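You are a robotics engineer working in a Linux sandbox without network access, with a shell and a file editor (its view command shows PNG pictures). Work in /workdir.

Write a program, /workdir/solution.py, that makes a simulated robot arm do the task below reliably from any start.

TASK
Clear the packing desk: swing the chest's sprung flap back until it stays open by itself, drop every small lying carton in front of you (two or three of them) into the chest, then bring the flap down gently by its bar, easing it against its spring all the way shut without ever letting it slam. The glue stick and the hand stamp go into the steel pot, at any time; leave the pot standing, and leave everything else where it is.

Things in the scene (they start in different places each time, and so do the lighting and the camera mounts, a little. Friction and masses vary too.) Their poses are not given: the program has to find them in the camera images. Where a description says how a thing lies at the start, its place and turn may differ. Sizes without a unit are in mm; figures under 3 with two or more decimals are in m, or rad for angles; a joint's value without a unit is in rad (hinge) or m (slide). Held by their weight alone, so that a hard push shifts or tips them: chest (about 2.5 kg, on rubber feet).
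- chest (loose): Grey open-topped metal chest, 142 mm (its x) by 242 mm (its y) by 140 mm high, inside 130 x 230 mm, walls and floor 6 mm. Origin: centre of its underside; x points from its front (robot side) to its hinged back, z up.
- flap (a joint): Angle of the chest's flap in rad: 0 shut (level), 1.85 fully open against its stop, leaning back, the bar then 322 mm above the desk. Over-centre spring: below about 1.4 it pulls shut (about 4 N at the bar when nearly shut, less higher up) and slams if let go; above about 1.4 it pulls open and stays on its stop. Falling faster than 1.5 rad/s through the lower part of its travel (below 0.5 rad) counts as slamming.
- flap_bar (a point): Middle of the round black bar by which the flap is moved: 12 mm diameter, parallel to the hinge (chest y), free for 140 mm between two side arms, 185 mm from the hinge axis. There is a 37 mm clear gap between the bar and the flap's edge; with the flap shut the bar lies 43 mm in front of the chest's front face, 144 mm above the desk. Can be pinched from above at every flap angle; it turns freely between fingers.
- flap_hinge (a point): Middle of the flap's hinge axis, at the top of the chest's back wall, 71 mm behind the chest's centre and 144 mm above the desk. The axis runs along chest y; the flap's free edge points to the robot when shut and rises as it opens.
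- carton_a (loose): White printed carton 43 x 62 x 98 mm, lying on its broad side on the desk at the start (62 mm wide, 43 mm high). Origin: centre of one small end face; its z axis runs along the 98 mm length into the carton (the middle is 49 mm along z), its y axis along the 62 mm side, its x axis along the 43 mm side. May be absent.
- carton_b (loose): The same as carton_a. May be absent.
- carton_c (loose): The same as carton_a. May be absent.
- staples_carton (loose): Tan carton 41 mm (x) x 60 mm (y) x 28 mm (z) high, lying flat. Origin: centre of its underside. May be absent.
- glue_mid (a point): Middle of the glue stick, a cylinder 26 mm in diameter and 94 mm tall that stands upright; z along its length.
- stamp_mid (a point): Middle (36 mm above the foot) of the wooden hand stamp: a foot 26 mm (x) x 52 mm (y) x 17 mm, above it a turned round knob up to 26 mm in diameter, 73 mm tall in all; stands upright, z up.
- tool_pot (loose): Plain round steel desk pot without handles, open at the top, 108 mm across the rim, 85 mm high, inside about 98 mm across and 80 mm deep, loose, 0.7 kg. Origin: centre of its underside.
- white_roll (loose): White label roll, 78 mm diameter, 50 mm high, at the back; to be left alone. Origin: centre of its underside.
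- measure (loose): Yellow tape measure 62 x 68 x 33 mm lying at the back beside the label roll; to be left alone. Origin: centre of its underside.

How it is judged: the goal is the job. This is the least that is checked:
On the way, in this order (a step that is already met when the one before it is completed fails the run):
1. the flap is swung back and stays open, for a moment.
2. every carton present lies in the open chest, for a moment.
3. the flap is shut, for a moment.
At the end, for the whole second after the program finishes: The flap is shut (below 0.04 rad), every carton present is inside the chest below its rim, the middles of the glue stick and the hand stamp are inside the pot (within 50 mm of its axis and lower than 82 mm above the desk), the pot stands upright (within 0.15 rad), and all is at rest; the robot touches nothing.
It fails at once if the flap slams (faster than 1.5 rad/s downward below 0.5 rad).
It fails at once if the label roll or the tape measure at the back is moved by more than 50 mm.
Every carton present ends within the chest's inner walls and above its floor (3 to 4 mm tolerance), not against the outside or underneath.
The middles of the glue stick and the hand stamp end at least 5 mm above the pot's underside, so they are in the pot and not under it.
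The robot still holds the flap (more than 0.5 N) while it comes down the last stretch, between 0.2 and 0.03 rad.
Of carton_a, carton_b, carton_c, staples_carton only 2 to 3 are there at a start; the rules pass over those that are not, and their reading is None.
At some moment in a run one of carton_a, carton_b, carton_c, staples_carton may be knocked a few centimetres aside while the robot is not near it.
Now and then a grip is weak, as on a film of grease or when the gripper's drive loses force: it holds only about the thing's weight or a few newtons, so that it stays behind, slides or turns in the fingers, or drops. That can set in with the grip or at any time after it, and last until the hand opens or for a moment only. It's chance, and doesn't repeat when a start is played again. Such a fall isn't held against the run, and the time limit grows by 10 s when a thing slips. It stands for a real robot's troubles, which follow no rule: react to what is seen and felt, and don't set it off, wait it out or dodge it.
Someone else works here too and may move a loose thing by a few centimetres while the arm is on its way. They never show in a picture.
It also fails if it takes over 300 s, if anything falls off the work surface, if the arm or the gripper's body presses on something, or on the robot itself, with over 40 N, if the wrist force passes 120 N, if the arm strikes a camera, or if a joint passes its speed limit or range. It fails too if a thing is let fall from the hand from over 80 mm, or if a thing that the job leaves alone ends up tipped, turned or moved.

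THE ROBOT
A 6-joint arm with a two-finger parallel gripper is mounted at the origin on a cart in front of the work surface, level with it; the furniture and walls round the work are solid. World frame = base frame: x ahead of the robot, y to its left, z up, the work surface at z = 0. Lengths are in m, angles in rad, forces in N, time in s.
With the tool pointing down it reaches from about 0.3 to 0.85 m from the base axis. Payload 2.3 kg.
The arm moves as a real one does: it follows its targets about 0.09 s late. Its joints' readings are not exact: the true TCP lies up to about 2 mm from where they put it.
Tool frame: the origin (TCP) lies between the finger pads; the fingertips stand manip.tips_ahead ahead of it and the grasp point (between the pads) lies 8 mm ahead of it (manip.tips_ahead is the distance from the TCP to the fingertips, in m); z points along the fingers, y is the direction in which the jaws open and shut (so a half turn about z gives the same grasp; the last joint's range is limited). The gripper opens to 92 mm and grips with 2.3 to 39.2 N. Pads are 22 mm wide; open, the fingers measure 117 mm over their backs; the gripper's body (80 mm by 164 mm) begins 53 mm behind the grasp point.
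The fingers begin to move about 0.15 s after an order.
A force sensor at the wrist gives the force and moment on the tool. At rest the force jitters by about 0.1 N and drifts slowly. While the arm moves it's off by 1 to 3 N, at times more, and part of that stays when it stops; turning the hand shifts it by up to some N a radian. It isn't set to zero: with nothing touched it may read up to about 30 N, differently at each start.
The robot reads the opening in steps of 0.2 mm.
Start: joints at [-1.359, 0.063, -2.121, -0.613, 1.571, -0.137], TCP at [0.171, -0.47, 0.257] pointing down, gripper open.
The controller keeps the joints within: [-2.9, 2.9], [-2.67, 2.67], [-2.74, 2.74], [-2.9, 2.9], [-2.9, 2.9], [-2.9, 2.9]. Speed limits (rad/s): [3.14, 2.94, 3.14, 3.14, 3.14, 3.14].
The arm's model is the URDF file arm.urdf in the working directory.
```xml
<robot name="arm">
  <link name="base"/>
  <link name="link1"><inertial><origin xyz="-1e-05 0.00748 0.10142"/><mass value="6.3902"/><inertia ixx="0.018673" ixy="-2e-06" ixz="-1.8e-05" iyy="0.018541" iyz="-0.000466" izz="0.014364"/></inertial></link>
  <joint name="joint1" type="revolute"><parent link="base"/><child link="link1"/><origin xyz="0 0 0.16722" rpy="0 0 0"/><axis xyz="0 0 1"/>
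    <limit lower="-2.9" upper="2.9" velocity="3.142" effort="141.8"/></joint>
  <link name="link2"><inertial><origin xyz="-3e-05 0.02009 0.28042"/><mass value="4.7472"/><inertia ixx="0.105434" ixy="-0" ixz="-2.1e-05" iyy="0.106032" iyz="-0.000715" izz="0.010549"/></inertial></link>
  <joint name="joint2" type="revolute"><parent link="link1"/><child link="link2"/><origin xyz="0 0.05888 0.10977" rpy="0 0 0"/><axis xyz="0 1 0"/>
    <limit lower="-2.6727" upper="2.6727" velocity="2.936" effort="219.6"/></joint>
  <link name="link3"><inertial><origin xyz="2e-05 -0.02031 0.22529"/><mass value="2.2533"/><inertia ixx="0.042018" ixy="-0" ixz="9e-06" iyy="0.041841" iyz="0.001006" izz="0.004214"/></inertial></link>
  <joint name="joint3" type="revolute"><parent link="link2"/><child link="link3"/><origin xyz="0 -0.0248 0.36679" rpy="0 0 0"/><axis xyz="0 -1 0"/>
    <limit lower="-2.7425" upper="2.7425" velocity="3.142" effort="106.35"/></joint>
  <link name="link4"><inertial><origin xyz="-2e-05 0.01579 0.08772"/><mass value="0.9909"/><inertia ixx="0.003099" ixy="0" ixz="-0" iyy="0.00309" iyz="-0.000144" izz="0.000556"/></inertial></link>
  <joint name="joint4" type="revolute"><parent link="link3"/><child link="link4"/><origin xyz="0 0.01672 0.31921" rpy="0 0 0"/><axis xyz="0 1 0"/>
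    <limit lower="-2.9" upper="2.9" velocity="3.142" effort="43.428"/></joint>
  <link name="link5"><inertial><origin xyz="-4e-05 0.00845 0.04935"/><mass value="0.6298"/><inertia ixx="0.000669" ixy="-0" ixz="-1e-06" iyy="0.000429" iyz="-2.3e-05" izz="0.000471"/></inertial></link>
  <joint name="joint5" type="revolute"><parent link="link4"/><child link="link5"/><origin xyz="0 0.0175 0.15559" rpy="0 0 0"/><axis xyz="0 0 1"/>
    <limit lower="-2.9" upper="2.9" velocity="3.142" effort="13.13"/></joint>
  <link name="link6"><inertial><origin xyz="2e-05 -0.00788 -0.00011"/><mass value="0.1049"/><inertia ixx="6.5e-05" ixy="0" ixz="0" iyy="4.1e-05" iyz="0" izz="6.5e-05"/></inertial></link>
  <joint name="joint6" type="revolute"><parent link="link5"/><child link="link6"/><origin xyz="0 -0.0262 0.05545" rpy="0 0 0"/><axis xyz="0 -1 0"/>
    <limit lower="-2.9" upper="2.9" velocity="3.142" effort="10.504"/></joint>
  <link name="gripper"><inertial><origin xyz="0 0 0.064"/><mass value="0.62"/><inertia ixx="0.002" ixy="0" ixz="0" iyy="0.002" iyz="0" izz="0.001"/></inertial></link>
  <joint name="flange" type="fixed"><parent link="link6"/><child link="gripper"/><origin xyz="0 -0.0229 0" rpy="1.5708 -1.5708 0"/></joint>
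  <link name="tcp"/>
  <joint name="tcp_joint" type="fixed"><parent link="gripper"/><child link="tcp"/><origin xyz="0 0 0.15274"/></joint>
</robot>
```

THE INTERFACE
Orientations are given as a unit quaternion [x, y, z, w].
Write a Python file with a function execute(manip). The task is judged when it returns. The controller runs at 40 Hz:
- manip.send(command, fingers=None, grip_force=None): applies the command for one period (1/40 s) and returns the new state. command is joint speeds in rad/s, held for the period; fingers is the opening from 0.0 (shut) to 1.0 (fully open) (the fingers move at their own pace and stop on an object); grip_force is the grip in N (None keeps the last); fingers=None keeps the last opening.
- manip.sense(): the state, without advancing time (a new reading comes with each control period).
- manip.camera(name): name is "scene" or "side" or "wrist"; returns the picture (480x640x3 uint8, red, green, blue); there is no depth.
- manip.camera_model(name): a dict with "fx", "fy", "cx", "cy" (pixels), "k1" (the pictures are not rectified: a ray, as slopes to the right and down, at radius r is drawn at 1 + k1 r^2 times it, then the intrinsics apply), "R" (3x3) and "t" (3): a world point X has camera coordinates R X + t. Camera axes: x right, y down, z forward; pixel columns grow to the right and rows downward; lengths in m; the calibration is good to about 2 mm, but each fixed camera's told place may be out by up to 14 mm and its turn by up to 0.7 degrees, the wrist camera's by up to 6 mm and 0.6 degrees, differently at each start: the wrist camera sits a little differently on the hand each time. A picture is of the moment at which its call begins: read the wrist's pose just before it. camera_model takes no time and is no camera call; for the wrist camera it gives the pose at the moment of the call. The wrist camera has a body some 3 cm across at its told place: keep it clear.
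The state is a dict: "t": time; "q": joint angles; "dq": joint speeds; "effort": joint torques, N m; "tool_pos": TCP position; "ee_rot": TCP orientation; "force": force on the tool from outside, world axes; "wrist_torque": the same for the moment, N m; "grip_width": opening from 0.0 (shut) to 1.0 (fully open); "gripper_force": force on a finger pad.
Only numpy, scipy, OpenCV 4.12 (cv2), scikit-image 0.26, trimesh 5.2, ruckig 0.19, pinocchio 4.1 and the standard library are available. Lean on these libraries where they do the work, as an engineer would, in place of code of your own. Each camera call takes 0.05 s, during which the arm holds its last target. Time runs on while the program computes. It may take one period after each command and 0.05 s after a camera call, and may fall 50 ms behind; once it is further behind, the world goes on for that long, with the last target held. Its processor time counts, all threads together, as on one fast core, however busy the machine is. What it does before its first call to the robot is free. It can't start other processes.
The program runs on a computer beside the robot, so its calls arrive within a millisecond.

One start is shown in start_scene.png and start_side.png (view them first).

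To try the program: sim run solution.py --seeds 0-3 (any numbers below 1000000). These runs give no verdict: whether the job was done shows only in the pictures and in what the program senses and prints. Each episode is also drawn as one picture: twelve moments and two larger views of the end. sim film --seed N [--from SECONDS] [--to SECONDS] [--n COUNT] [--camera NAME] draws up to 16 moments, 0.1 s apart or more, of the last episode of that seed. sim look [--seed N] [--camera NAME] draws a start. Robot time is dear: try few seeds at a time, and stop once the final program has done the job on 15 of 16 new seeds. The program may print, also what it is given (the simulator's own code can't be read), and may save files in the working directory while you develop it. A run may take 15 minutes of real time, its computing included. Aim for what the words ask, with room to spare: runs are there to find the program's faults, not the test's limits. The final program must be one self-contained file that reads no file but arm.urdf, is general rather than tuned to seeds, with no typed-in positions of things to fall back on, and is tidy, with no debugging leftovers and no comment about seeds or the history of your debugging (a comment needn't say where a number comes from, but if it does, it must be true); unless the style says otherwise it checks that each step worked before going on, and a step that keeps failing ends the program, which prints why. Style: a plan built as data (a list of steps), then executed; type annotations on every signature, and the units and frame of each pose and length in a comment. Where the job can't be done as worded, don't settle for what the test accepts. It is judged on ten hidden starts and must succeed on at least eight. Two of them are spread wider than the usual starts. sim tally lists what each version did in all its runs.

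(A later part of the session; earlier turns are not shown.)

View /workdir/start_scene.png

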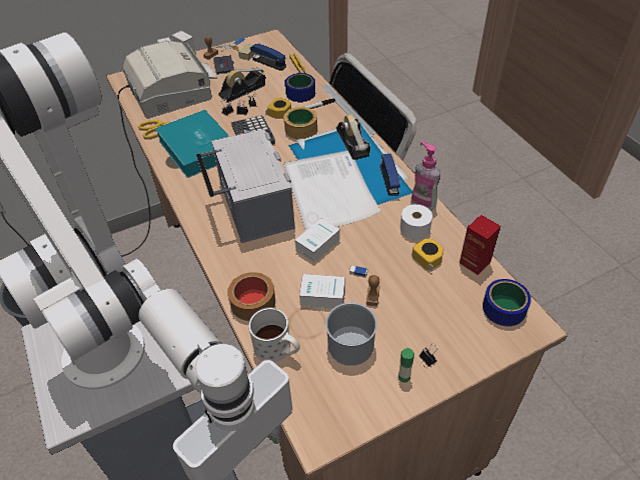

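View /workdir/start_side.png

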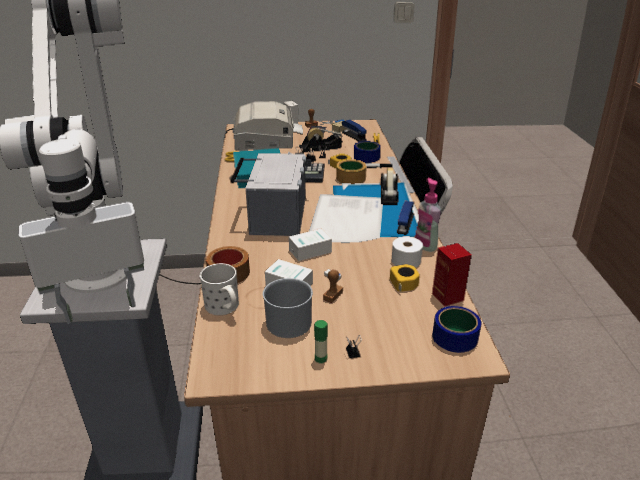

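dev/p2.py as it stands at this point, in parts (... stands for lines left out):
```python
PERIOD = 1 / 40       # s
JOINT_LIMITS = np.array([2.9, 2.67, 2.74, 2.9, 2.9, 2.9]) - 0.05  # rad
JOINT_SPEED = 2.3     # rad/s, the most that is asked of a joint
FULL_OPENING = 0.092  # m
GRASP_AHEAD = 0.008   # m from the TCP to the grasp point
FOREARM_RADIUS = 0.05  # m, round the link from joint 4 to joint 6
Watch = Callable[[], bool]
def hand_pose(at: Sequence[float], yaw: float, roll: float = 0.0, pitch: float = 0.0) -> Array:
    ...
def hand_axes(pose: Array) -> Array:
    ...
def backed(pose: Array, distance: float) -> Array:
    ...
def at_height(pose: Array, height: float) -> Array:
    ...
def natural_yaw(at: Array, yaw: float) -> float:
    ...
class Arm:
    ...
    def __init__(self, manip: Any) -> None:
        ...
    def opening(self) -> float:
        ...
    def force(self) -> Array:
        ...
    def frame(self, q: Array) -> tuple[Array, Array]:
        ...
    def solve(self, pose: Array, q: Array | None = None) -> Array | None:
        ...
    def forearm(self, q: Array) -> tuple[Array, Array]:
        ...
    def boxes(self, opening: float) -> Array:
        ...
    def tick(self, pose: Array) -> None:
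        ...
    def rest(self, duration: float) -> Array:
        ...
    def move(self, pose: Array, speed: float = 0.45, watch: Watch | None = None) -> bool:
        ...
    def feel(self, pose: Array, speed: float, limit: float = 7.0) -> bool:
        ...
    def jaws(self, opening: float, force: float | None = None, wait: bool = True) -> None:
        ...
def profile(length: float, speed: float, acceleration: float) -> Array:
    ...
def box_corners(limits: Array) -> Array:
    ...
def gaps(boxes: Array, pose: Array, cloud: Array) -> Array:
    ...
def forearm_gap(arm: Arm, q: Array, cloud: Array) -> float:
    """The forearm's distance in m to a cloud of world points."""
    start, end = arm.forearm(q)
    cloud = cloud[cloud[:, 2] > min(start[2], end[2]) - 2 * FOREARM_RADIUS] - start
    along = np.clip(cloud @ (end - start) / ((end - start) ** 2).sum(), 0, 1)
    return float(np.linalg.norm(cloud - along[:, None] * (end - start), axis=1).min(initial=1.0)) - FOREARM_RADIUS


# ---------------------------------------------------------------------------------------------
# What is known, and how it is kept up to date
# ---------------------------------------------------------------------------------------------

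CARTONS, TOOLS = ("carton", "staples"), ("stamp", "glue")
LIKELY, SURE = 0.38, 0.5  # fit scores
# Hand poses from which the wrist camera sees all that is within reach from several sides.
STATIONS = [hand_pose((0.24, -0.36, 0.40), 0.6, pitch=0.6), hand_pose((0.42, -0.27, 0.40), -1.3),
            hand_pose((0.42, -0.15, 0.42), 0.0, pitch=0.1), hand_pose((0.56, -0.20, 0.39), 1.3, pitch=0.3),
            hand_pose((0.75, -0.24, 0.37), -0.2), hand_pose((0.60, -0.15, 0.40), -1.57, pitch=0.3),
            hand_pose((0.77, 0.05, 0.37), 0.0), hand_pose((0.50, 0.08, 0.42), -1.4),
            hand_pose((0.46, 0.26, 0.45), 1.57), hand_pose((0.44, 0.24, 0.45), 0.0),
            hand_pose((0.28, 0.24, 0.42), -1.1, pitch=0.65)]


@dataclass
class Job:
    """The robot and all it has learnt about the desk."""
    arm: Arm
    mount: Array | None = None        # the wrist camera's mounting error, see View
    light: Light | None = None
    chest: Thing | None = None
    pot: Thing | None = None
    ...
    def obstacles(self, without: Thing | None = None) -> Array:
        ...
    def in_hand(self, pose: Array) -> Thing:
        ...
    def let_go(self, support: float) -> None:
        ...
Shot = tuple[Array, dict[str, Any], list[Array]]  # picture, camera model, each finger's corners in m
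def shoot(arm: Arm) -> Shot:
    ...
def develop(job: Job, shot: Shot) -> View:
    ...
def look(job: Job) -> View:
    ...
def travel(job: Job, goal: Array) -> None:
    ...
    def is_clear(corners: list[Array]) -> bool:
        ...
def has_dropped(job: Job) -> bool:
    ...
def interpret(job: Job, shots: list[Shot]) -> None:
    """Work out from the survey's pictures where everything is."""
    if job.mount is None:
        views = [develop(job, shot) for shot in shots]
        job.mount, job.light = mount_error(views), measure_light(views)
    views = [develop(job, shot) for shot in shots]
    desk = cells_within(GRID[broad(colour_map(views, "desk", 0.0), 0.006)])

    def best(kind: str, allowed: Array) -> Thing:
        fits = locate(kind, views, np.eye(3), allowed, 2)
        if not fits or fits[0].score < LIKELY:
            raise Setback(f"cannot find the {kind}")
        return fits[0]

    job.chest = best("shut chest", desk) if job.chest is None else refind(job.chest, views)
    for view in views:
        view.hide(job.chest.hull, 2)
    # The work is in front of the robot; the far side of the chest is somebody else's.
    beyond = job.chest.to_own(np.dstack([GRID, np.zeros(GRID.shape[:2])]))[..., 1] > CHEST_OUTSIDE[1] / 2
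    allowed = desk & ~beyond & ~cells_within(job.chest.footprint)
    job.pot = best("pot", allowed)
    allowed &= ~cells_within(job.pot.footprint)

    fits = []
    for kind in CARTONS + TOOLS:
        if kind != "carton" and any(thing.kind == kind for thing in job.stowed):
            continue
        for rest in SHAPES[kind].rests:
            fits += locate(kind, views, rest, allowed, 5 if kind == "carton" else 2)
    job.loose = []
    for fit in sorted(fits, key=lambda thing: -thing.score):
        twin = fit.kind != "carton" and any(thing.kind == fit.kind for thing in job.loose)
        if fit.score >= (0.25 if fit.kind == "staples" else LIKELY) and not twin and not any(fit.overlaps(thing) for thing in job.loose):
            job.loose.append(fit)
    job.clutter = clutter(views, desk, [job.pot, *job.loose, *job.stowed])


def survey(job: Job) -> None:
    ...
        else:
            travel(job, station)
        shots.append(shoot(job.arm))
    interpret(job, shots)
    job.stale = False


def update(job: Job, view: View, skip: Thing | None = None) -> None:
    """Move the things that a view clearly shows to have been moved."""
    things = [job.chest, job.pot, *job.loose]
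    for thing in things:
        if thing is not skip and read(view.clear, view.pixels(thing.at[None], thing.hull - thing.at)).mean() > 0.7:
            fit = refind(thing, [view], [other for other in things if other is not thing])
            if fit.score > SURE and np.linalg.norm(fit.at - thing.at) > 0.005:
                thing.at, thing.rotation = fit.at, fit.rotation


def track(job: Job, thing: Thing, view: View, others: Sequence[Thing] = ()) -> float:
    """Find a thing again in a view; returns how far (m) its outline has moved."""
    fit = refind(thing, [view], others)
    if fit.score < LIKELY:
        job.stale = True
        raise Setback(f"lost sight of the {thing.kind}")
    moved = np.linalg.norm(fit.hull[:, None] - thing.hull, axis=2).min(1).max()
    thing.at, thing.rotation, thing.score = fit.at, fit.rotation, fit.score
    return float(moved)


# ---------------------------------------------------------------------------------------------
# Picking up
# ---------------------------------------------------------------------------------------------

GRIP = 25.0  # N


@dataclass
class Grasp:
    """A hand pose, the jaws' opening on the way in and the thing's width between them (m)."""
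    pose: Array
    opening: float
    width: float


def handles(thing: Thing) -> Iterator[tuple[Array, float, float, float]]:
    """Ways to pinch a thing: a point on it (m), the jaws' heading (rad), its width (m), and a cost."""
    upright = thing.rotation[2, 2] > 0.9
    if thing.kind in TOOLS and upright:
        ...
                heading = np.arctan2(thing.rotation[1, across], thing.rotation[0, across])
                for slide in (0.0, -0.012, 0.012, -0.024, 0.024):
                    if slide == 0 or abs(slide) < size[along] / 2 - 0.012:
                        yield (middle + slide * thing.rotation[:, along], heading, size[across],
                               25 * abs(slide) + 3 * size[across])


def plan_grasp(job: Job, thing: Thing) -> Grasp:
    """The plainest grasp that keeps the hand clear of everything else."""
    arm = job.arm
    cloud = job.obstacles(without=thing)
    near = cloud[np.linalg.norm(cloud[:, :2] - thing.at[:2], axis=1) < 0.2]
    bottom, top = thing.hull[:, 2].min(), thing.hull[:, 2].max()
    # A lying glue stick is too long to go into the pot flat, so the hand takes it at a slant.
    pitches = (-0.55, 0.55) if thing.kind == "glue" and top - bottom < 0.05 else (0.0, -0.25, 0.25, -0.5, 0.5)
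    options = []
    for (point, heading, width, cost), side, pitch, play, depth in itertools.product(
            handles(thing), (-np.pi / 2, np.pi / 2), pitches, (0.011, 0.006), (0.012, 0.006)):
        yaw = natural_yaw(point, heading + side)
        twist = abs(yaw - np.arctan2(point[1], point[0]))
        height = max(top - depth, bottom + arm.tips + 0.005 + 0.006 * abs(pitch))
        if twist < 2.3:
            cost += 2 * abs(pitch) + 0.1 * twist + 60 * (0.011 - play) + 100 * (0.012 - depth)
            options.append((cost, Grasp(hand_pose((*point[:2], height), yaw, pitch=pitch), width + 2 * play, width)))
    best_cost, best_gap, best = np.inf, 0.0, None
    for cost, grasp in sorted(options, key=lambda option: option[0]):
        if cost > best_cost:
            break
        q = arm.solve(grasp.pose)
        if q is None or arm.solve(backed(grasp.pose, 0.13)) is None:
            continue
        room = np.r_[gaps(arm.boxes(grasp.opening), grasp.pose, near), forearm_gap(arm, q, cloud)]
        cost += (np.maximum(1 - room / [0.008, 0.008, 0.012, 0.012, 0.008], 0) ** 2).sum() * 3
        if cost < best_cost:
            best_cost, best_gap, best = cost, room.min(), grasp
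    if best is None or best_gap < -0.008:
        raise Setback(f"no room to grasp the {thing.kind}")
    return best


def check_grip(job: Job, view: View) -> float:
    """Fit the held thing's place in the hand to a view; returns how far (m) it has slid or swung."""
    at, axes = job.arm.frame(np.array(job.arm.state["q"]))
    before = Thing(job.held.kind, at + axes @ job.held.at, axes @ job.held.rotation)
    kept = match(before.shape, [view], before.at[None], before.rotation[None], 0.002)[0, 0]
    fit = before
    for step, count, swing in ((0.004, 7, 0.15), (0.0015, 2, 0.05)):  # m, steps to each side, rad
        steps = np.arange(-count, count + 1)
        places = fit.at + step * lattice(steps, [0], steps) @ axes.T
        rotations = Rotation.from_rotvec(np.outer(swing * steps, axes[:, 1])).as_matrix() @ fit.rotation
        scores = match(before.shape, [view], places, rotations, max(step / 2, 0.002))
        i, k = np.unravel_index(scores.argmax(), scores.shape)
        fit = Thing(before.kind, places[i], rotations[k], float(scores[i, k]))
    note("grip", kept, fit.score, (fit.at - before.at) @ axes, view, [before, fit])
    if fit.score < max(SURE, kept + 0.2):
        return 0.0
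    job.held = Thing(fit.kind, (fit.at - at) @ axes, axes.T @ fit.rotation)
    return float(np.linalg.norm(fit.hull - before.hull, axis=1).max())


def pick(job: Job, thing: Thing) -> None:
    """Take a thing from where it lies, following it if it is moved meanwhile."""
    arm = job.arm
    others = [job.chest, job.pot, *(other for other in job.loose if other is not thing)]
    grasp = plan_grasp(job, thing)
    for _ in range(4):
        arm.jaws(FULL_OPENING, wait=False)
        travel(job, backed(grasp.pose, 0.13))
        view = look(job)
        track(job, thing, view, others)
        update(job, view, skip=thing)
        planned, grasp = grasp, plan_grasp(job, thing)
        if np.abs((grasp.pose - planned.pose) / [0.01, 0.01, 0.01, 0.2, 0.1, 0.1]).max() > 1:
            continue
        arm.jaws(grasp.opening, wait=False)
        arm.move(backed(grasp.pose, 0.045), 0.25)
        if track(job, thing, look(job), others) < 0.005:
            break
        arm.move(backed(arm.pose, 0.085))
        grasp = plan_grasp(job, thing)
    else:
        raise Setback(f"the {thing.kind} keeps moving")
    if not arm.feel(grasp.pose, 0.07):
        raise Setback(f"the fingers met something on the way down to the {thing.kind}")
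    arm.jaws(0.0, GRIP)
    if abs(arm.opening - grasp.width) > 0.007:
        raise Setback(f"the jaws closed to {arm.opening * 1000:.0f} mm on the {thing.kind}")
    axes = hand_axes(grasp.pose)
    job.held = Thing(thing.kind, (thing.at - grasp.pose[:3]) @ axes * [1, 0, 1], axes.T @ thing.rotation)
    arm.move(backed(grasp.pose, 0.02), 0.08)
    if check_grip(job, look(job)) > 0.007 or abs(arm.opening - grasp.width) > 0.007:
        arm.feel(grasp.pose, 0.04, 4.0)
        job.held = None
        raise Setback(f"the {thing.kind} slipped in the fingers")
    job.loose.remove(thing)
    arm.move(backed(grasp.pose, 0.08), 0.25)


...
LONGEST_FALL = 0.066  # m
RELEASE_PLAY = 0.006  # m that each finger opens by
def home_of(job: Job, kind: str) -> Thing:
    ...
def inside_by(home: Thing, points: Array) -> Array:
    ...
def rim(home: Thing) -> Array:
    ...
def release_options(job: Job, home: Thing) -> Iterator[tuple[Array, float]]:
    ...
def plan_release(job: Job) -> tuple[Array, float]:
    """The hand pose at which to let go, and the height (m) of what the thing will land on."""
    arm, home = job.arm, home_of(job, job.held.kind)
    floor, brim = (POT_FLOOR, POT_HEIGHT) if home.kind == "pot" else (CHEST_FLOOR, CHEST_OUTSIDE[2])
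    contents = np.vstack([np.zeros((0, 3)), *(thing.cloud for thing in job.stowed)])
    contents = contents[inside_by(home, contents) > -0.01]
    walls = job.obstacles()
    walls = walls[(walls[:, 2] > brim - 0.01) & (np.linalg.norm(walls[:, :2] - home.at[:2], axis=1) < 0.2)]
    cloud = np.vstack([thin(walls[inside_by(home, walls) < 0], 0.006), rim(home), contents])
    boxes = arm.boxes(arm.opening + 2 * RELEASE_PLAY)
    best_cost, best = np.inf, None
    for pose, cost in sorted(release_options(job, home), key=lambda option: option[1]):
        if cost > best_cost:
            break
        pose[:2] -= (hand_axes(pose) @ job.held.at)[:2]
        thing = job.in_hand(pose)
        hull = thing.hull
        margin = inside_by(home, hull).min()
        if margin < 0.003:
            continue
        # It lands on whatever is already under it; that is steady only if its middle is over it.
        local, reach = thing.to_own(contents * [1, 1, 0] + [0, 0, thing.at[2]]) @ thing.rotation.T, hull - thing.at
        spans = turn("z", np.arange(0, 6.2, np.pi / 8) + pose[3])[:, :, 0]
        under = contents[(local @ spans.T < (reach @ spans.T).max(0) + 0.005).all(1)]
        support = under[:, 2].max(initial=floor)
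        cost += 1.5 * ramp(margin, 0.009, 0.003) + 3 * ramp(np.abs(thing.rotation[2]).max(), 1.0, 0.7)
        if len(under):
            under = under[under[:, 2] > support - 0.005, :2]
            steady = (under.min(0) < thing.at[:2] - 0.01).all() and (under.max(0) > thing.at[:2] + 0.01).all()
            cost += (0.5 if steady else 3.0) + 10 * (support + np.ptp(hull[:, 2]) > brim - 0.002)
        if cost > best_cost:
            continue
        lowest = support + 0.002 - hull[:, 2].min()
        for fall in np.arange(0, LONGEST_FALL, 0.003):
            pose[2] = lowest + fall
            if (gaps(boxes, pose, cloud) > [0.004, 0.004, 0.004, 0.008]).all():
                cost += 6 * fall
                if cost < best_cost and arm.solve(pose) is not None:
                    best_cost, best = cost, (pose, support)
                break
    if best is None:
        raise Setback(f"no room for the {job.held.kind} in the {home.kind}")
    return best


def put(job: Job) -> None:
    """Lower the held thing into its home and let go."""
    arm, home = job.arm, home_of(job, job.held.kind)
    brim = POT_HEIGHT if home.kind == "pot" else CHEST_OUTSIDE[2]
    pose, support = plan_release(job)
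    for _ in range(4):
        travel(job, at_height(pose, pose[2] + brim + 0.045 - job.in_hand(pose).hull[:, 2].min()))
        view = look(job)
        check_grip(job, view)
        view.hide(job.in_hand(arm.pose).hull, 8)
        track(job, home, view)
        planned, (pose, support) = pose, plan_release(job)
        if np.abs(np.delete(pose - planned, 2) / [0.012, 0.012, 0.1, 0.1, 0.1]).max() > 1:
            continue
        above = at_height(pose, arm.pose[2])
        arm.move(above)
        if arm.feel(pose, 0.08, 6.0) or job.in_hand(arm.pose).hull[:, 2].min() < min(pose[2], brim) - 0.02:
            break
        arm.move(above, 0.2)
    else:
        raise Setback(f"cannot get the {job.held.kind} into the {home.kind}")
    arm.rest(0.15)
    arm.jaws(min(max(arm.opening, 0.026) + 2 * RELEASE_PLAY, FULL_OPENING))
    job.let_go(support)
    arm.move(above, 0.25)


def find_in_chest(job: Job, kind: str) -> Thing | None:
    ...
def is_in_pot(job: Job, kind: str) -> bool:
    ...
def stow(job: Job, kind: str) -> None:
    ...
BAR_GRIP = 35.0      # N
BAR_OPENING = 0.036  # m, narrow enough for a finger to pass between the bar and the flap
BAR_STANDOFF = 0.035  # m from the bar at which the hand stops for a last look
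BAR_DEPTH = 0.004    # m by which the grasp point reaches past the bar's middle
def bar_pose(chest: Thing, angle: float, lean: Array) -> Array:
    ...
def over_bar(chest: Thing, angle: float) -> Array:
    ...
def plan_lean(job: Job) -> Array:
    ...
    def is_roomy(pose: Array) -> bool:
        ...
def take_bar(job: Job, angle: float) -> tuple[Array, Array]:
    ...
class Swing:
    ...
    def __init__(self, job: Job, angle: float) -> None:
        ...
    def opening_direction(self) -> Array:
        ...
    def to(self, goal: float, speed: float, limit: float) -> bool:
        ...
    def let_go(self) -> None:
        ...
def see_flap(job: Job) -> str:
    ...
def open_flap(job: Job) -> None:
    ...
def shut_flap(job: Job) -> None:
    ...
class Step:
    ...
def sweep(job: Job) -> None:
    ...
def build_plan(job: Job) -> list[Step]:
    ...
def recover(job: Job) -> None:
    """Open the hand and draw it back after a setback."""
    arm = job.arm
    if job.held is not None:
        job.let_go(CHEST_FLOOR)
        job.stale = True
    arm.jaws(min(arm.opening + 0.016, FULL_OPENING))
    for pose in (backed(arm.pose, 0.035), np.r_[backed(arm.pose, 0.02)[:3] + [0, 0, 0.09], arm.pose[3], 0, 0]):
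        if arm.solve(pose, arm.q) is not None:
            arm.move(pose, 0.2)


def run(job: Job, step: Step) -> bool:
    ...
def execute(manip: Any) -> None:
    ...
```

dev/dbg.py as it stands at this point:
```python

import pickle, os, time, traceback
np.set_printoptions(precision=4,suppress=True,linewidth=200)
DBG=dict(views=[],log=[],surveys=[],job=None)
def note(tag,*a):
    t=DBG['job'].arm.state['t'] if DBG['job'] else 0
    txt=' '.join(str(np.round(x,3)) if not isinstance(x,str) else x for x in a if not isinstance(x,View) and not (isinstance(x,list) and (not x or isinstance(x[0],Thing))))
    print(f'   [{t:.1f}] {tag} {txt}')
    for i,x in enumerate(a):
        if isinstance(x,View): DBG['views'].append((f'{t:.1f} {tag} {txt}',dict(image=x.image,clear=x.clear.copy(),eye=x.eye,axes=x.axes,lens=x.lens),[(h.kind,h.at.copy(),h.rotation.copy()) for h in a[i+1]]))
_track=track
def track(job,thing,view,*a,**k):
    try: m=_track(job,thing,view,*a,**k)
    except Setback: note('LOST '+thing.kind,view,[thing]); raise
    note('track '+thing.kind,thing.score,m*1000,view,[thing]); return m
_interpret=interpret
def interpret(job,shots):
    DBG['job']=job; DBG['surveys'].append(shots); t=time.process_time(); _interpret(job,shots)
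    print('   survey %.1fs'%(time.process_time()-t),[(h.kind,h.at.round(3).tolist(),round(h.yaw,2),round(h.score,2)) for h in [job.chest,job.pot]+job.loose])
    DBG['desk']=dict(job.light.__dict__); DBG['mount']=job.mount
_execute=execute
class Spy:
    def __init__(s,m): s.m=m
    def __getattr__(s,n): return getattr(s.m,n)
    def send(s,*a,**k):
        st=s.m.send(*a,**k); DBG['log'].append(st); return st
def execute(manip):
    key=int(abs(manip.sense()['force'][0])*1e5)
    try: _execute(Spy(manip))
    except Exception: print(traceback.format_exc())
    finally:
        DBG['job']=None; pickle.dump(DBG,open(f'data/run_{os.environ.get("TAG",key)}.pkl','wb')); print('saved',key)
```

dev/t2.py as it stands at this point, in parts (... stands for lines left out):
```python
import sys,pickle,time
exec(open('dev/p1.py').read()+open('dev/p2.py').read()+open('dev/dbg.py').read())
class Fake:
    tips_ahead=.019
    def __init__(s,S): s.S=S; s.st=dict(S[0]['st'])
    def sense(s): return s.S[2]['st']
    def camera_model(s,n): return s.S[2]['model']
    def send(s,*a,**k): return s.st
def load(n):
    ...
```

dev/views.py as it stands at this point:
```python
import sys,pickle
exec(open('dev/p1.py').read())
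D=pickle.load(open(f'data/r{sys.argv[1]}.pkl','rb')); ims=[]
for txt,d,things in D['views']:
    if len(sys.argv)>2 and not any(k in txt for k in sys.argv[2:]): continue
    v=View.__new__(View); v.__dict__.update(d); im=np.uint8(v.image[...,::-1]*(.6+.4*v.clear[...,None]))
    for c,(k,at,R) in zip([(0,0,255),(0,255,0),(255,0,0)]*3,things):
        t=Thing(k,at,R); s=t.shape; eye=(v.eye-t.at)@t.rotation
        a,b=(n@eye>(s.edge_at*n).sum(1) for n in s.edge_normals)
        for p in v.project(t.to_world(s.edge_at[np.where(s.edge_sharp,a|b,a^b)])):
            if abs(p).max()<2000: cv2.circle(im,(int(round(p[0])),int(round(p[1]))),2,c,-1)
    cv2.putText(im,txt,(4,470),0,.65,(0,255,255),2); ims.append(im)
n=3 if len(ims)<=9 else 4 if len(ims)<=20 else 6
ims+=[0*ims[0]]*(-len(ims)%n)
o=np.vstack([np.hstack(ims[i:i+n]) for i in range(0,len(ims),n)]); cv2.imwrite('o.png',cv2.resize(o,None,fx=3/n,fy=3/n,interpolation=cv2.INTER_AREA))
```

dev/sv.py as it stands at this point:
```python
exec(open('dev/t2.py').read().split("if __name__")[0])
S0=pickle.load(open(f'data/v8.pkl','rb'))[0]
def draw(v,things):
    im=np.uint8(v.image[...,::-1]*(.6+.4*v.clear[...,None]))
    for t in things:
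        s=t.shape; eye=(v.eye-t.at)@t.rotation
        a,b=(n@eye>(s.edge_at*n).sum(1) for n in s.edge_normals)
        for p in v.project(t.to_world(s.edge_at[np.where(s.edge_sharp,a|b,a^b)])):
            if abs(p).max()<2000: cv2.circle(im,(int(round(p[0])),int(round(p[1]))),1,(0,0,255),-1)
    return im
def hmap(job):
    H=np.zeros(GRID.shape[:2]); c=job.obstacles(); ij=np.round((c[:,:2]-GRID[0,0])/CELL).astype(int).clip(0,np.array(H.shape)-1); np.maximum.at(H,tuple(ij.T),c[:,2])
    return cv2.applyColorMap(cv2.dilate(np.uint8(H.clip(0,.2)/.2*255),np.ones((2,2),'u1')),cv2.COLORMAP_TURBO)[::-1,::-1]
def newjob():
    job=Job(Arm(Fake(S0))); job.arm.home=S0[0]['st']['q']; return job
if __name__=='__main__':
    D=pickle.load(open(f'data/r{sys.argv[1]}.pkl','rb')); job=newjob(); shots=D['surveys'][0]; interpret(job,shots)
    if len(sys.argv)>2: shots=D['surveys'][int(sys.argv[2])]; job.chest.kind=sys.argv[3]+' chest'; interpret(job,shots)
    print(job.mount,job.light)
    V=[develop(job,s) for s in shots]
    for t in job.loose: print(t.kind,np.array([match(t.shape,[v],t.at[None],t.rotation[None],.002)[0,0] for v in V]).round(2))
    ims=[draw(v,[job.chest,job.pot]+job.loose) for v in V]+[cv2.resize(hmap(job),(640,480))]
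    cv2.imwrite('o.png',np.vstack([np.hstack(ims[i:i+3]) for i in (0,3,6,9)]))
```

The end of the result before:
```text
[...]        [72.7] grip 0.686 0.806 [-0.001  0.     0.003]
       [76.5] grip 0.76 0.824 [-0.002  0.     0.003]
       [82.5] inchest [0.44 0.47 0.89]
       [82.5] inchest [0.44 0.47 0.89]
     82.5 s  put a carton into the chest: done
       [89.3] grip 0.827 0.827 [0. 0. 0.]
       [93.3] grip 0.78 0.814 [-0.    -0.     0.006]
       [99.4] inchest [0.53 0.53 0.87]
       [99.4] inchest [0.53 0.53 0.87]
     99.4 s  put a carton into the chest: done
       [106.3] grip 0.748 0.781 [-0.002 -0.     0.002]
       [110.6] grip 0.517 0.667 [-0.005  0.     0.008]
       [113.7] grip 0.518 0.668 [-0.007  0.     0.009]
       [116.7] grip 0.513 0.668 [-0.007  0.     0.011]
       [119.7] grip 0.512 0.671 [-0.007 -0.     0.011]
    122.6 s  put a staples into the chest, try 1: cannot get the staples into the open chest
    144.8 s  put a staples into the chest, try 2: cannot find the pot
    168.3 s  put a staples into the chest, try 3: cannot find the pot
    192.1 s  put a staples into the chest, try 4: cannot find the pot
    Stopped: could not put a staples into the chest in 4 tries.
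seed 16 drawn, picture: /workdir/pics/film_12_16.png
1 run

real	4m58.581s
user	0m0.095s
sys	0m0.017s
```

```bash
cd /workdir; python3 dev/views.py 9 chest carton; sim film --seed 16 --from 108 --to 113 --n 8 --camera wrist
```

View /workdir/pics/film_11_9.png

```text
picture: /workdir/pics/part_0_16.png
```

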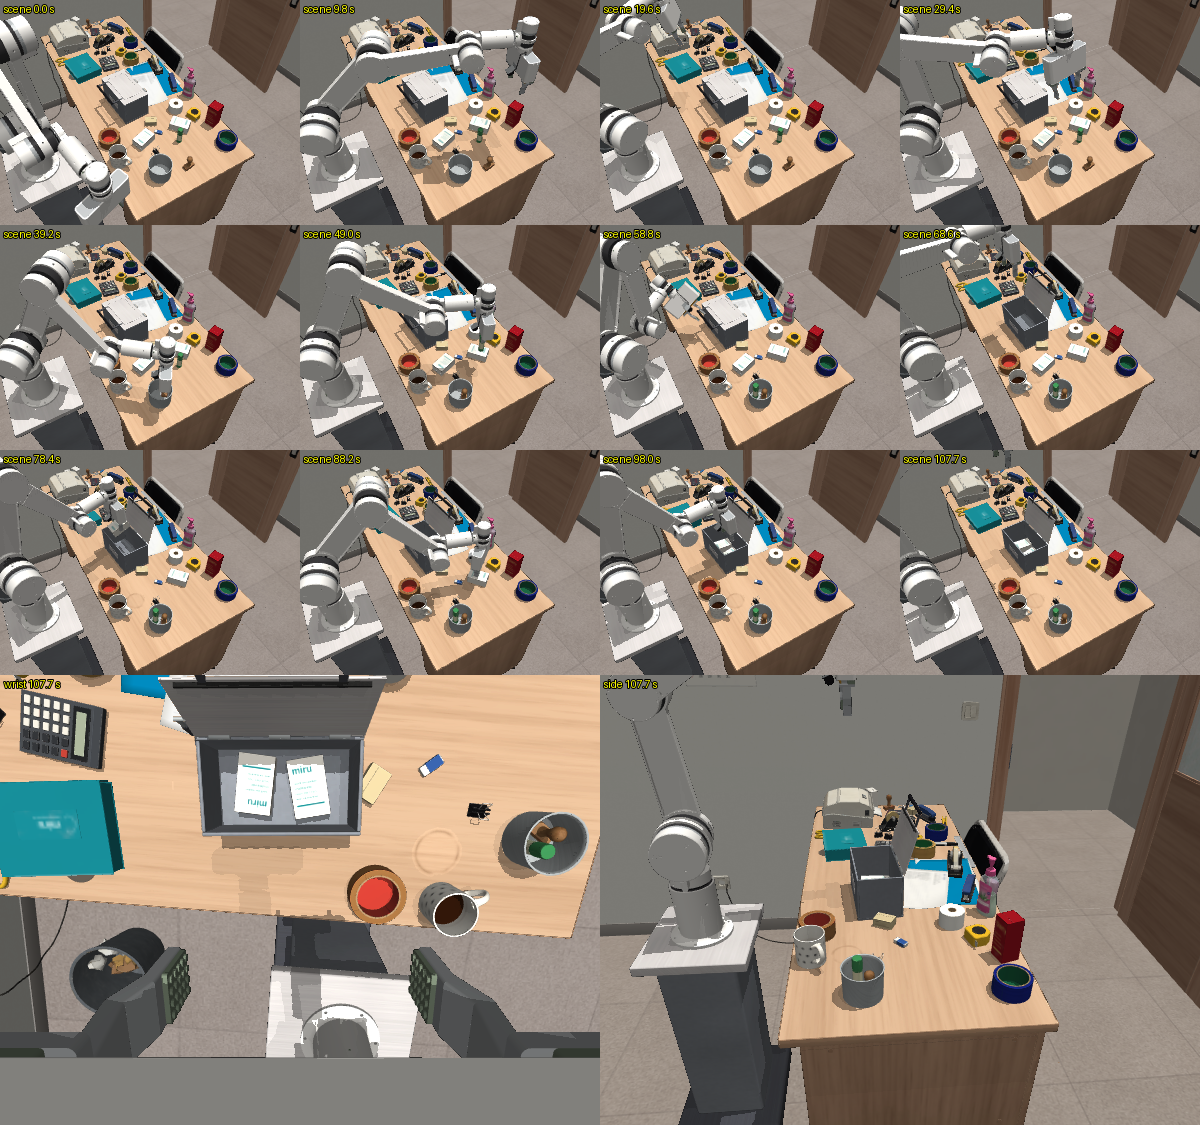

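View /workdir/pics/part_0_16.png

```bash
cd /workdir; python3 dev/views.py 9 47. 50. 36. 37. 42. 54. 46.; sim film --seed 16 --from 103 --to 111 --n 16 --camera wrist
```

View /workdir/o.png

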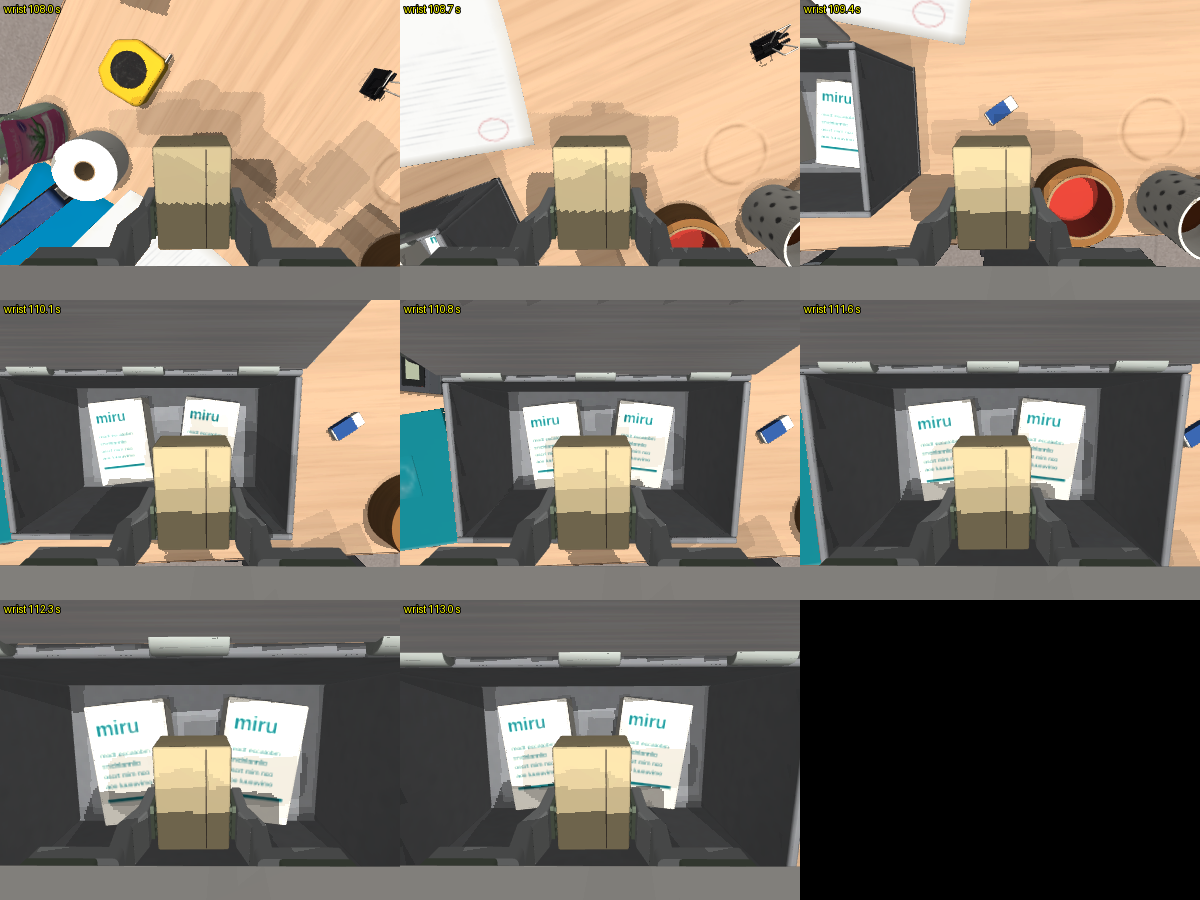

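```text
picture: /workdir/pics/part_1_16.png
```

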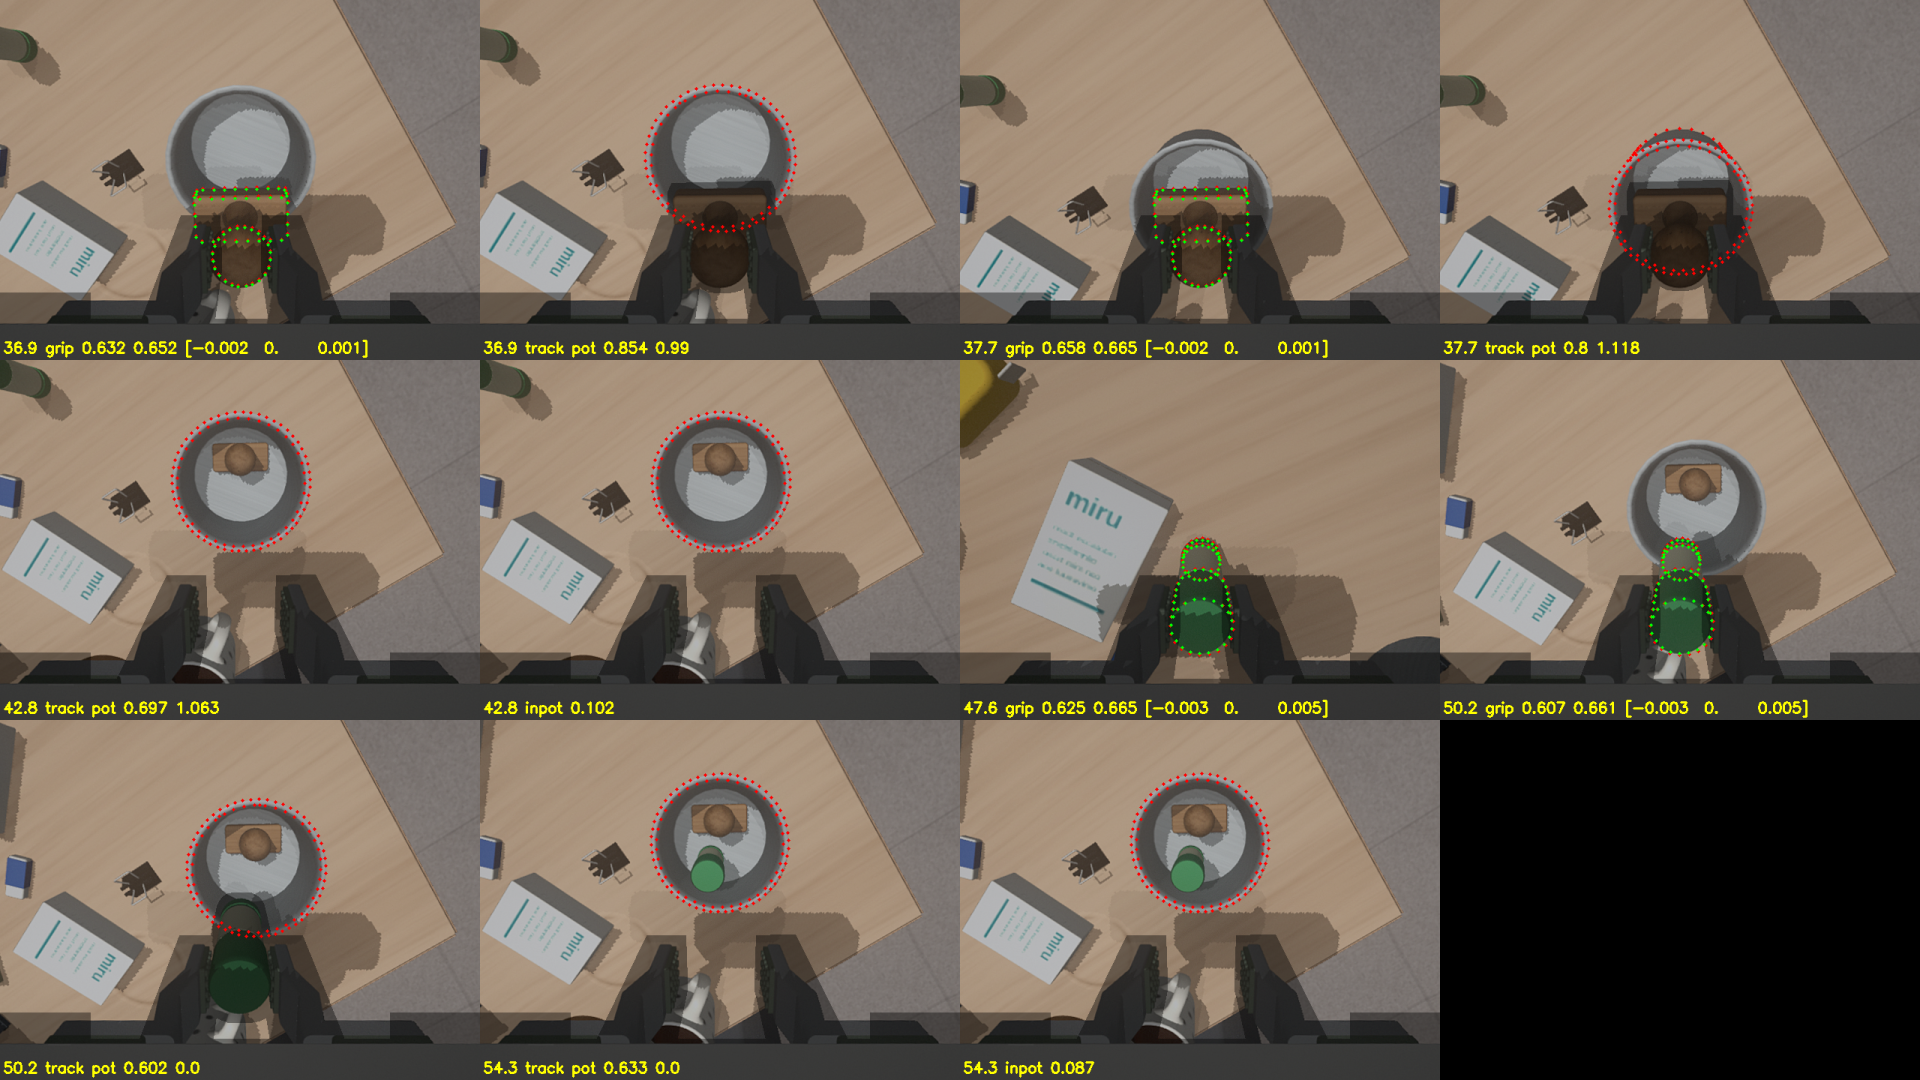

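```bash
cd /workdir; python3 - <<'E'
s=open('dev/p2.py').read()
def rep(a,b,n=1):
    global s
    assert s.count(a)>=1,a
    s=s.replace(a,b)
def between(a,b,new):
    global s
    i=s.index(a); j=s.index(b,i); s=s[:i]+new+s[j:]
rep('''    job.pot = best("pot", allowed)
''','''    job.pot = best("pot", allowed) if job.pot is None else refind(job.pot, views)
''')
rep('''    desk = cells_within(GRID[broad''','''    job.desk = desk = cells_within(GRID[broad''')
rep('''    chest: Thing | None = None
''','''    desk: Array | None = None         # the cells of the grid that are on the desk
    chest: Thing | None = None
''')
between('def update(','def track(','''def update(job: Job, view: View, skip: Thing) -> bool:
    """Move the things, all but one, that a view clearly shows to have been moved; False if none has."""
    things, changed = [job.chest, job.pot, *job.loose], False
    for thing in things:
        if thing is not skip and read(view.clear, view.pixels(thing.at[None], thing.hull - thing.at)).mean() > 0.7:
            fit = refind(thing, [view], [other for other in things if other is not thing])
            if fit.score > SURE and np.linalg.norm(fit.at - thing.at) > 0.005:
                thing.at, thing.rotation, changed = fit.at, fit.rotation, True
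    return changed


''')
rep('''    """A hand pose, the jaws' opening on the way in and the thing's width between them (m)."""
    pose: Array
    opening: float
    width: float
''','''    """A way to take a thing; lengths in m."""
    pose: Array
    opening: float     # of the jaws on the way in
    width: float       # of the thing between them
    room: float = 0.0  # the hand's least distance from anything else
''')
rep("GRIP = 25.0  # N\n","GRIP = 25.0       # N\nHOVER = 0.13      # m from the grasp at which the hand stops to look\nLEAST_ROOM = 0.003  # m\n")
between('def plan_grasp(','    bottom, top =','''def room_to_reach(arm: Arm, pose: Array, opening: float, cloud: Array) -> Array:
    """The distances (m) of the fingers, body, camera and forearm from a cloud, on the way in to a pose."""
    near = cloud[np.linalg.norm(cloud[:, :2] - pose[:2], axis=1) < 0.22]
    room = np.ones(5)
    for distance in (0.0, HOVER / 2, HOVER):
        on_the_way = backed(pose, distance)
        q = arm.solve(on_the_way)
        if q is None:
            return -np.ones(5)
        high = near[near[:, 2] > on_the_way[2] - 0.04]
        room = np.minimum(room, np.r_[gaps(arm.boxes(opening), on_the_way, high), forearm_gap(arm, q, cloud)])
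        if room.min() < -0.012:
            break
    return room


def plan_grasp(job: Job, thing: Thing, cloud: Array) -> Grasp:
    """The plainest grasp that keeps the hand clear of a cloud of points (m), or the least bad one."""
    arm = job.arm
''')
between('    best_cost, best_gap, best = np.inf','def check_grip','''    best_cost, best = np.inf, None
    for cost, grasp in sorted(options, key=lambda option: option[0]):
        if cost > best_cost:
            break
        room = room_to_reach(arm, grasp.pose, grasp.opening, cloud)
        cost += (np.maximum(1 - room / [0.008, 0.008, 0.012, 0.012, 0.008], 0) ** 2).sum() * 3
        cost += 4 * (room.min() < LEAST_ROOM)
        if cost < best_cost:
            best_cost, best = cost, replace(grasp, room=room.min())
    return best


def plan_drag(job: Job, thing: Thing, cloud: Array) -> tuple[Array, Array] | None:
    """A pose that sets the shut fingertips on a hemmed-in carton, and a shift (m) that frees it."""
    arm, top = job.arm, thing.hull[:, 2].max()
    near = cloud[np.linalg.norm(cloud[:, :2] - thing.at[:2], axis=1) < 0.25]
    low, tall = near[near[:, 2] < top + 0.005], near[near[:, 2] > top + 0.03]

    def leeway(shift: Array) -> float:
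        """The shifted carton's distance (m) from what stands beside it."""
        beyond = np.abs(thing.to_own(low - shift)) - CARTON_SIZE[thing.kind] / 2
        return np.linalg.norm(np.maximum(beyond, 0), axis=1).min(initial=1.0)

    def is_free(shift: Array) -> bool:
        on_desk = GRID[broad_desk] - (thing.at + shift)[:2]
        return (np.abs(on_desk).max(1).min() < CELL and leeway(shift) > 0.01
                and all(leeway(part * shift) >= min(leeway(0 * shift), 0.006) for part in (0.25, 0.5, 0.75)))

    def openness(shift: Array) -> float:
        """How far (m) the shifted carton is from tall things, less a little for a long shift."""
        return np.linalg.norm((tall - thing.at - shift)[:, :2], axis=1).min(initial=1.0) - 0.6 * np.linalg.norm(shift)

    broad_desk = broad(job.desk, 0.08)
    shifts = [turn("z", heading) @ [length, 0, 0] for length in (0.04, 0.06) for heading in np.arange(0, 6.2, np.pi / 8)]
    for shift in sorted(filter(is_free, shifts), key=openness, reverse=True)[:3]:
        for pitch, twist in itertools.product((0.0, -0.3, 0.3, -0.55, 0.55), np.arange(-2.2, 2.3, 0.275)):
            pose = hand_pose((*thing.at[:2], top), np.arctan2(thing.at[1], thing.at[0]) + twist, pitch=pitch)
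            pose[:3] -= hand_axes(pose) @ [-0.011 * np.sign(pitch), 0, arm.tips]  # the tips' lowest edge
            if all(room_to_reach(arm, pose + np.r_[part * shift, 0, 0, 0], 0.0, cloud).min() > 0.008 for part in (0, 1)):
                return pose, shift
    return None


def drag_free(job: Job, thing: Thing, pose: Array, shift: Array) -> None:
    """Press on a carton with the shut fingertips and draw it over the desk by a shift in m."""
    arm = job.arm
    arm.jaws(0.0, GRIP)
    arm.move(backed(pose, 0.025), 0.25)
    if not arm.feel(at_height(pose, pose[2] + 0.005), 0.05):
        raise Setback(f"the fingers met something on the way down to the {thing.kind}")
    start, zero, length, sunk = arm.pose, arm.rest(0.2), np.linalg.norm(shift), 0.0
    for done in np.r_[np.zeros(70), profile(length, 0.03, 0.2)]:
        sunk = min(sunk + 0.0007 * PERIOD * (8.0 - (arm.force - zero)[2]), 0.012)  # to press with 8 N
        arm.tick(start + np.r_[shift[:2] * done / length, -sunk, 0, 0, 0])
    arm.move(backed(arm.pose, HOVER), 0.2)
    thing.at = thing.at + shift


''')
between('    grasp = plan_grasp(job, thing)\n    for _ in range(4):','    if not arm.feel(grasp.pose','''    for _ in range(8):
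        cloud = thin(job.obstacles(without=thing), 0.005)
        grasp = plan_grasp(job, thing, cloud)
        drag = plan_drag(job, thing, cloud) if grasp.room < LEAST_ROOM and thing.kind in CARTONS else None
        note("plan", grasp.pose, grasp.room, drag[0] if drag else 0, drag[1] if drag else 0)
        if drag is None and grasp.room < -0.008:
            job.stale = True
            raise Setback(f"no room to grasp the {thing.kind}")
        arm.jaws(FULL_OPENING, wait=False)
        travel(job, backed(grasp.pose if drag is None else drag[0], HOVER))
        view, before = look(job), thing.at
        if (track(job, thing, view, others) > 0.005) | update(job, view, skip=thing):
            continue
        if drag is not None:
            drag_free(job, thing, *drag)
            continue
        grasp.pose[:3] += thing.at - before
        arm.jaws(grasp.opening, wait=False)
        arm.move(backed(grasp.pose, 0.045), 0.25)
        if track(job, thing, look(job), others) < 0.005:
            break
        arm.move(backed(grasp.pose, HOVER))
    else:
        raise Setback(f"cannot line the hand up with the {thing.kind}")
''')
rep('''    arm.move(backed(grasp.pose, 0.02), 0.08)
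    if check_grip(job, look(job)) > 0.007 or''','''    arm.move(backed(grasp.pose, 0.025), 0.08)
    if check_grip(job, look(job)) > 0.012 or''')
rep("    arm.move(backed(grasp.pose, 0.08), 0.25)","    arm.move(backed(grasp.pose, 0.09), 0.25)")
between('    pose, support = plan_release(job)\n    for _ in range(4):','    arm.rest(0.15)','''    for _ in range(5):
        pose, support = plan_release(job)
        travel(job, at_height(pose, pose[2] + brim + 0.045 - job.in_hand(pose).hull[:, 2].min()))
        view, before = look(job), home.at
        slid = check_grip(job, view)
        view.hide(job.in_hand(arm.pose).hull, 8)
        moved = track(job, home, view)
        if moved > 0.005:
            for thing in job.stowed:
                thing.at = thing.at + (home.at - before) * (home_of(job, thing.kind) is home)
        if max(slid, moved) > 0.005:
            continue
        pose[:3] += home.at - before
        above = at_height(pose, arm.pose[2])
        arm.move(above)
        if arm.feel(at_height(pose, pose[2] + 0.012), 0.08, 7.0):
            arm.feel(pose, 0.03, 5.0)
        if arm.pose[2] < pose[2] + 0.025:  # at the most it has touched down a little early
            break
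        arm.move(above, 0.2)
    else:
        raise Setback(f"cannot get the {job.held.kind} into the {home.kind}")
''')
rep("lowest = support + 0.002 - hull[:, 2].min()","lowest = support - hull[:, 2].min()")
rep("np.arange(0, LONGEST_FALL, 0.003)","np.arange(0.005, LONGEST_FALL, 0.003)")
rep("> [0.004, 0.004, 0.004, 0.008]).all()","> [0.004, 0.004, 0.005, 0.008]).all()")
between('    for pose in (backed(arm.pose, 0.035)','def run(','''    upright = hand_pose(backed(arm.pose, 0.02)[:3] + [0, 0, 0.09], arm.pose[3])
    for pose in (backed(arm.pose, 0.035), upright):
        if arm.pose[2] < 0.4 and arm.solve(pose, arm.q) is not None:
            arm.move(pose, 0.2)


''')
open('dev/p2.py','w').write(s)
s=open('dev/dbg.py').read()
rep("dict(image=x.image,clear=x.clear.copy(),","dict(image=cv2.imencode('.jpg',x.image)[1],clear=cv2.imencode('.png',x.clear)[1],")
rep("DBG['surveys'].append(shots);","DBG['surveys'].append(shots) if len(DBG['surveys'])<3 else 0;")
rep("{os.environ.get(\"TAG\",key)}","{key}")
open('dev/dbg.py','w').write(s)
s=open('dev/views.py').read()
rep("v.__dict__.update(d);","v.__dict__.update(d); v.image=cv2.imdecode(v.image,1); v.clear=cv2.imdecode(v.clear,0);")
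open('dev/views.py','w').write(s)
E
rm -f data/run_*; cat > dev/t4.py <<'E'
exec(open('dev/sv.py').read().split("if __name__=='__main__':\n    D=")[0])
D=pickle.load(open(f'data/r9.pkl','rb')); job=newjob(); interpret(job,D['surveys'][0]); job.chest.kind='open chest'; job.loose=[]
rng=np.random.default_rng(0)
for i in range(24):
    k=CARTONS[i%2]; t=Thing(k,job.chest.to_world([rng.uniform(-.04,.12),-.121-rng.uniform(.035,.09),CARTON_SIZE[k][2]/2]),turn('z',rng.uniform(0,3.14)))
    if job.chest.to_own(t.hull)[:,1].max()>-.122: continue
    cloud=thin(job.obstacles(),.005); t0=time.process_time(); g=plan_grasp(job,t,cloud); t1=time.process_time()
    o=f'{k} {job.chest.to_own(t.at)[:2]+[0,.121]} {t.yaw:.2f} room {g.room:.3f} pitch {g.pose[5]} {t1-t0:.1f}s'
    if g.room<LEAST_ROOM:
        d=plan_drag(job,t,cloud); o+=f' drag {time.process_time()-t1:.1f}s'
        if d: t.at+=d[1]; o+=f' {d[0][3:]} {d[1]} -> {plan_grasp(job,t,cloud).room:.3f}'
    print(o)
E
OMP_NUM_THREADS=1 python3 dev/t4.py
```

```text
   survey 9.1s [('shut chest', [0.513, 0.158, 0.0], 0.08, 0.67), ('pot', [0.46, -0.305, 0.0], 0.0, 0.8), ('carton', [0.481, -0.112, 0.022], 0.34, 0.81), ('carton', [0.688, -0.122, 0.022], 2.26, 0.8), ('staples', [0.571, -0.023, 0.014], 2.65, 0.77), ('glue', [0.636, -0.194, 0.047], 0.0, 0.69), ('stamp', [0.593, -0.338, 0.037], 1.7, 0.63)]
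carton [ 0.0619 -0.0498] 0.13 room -0.011 pitch -0.5 0.2s drag 0.3s [-1.3874  0.     -0.3   ] [-0.   -0.04  0.  ] -> 0.006
staples [-0.0374 -0.0797] 2.87 room 0.023 pitch 0.0 0.0s
carton [ 0.0571 -0.0751] 1.71 room 0.031 pitch 0.0 0.0s
staples [ 0.1096 -0.0799] 0.01 room 0.018 pitch -0.25 0.0s
staples [-0.0119 -0.0825] 1.70 room 0.026 pitch 0.0 0.0s
carton [ 0.008  -0.0582] 0.09 room -0.024 pitch 0.0 0.2s drag 0.2s [-1.4127  0.      0.    ] [ 0.0283 -0.0283  0.    ] -> 0.007
staples [-0.0201 -0.0719] 2.03 room 0.016 pitch 0.0 0.0s
carton [ 0.0585 -0.0561] 3.13 room 0.005 pitch -0.5 0.2s
staples [ 0.1169 -0.0727] 2.04 room 0.001 pitch 0.0 0.4s drag 0.2s [-0.8644  0.      0.    ] [-0.023  -0.0554  0.    ] -> 0.035
carton [ 0.0702 -0.0564] 0.42 room -0.015 pitch 0.25 0.2s drag 0.2s [-1.397  0.     0.   ] [ 0.0283 -0.0283  0.    ] -> 0.007
staples [ 0.0754 -0.0639] 0.97 room 0.018 pitch -0.25 0.0s
carton [ 0.0377 -0.0839] 2.93 room 0.004 pitch -0.5 0.3s
staples [ 0.0172 -0.0664] 1.01 room -0.000 pitch -0.5 0.3s drag 0.2s [-1.7005  0.      0.    ] [-0.023  -0.0554  0.    ] -> 0.008
staples [ 0.1024 -0.0475] 1.96 room 0.007 pitch -0.25 0.2s
carton [-0.0266 -0.0808] 2.47 room 0.010 pitch 0.0 0.0s
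staples [-0.0017 -0.0832] 0.18 room 0.027 pitch 0.0 0.0s
staples [ 0.0874 -0.0477] 0.16 room 0.018 pitch -0.25 0.0s
carton [ 0.0247 -0.0459] 0.28 room -0.028 pitch 0.25 0.2s drag 0.2s [-1.3868  0.     -0.3   ] [-0.023  -0.0554  0.    ] -> 0.011
staples [ 0.0529 -0.0514] 2.11 room 0.013 pitch -0.25 0.0s
carton [-0.0081 -0.0868] 1.15 room 0.011 pitch 0.0 0.0s
staples [-0.0231 -0.0696] 2.91 room 0.011 pitch 0.0 0.0s
```

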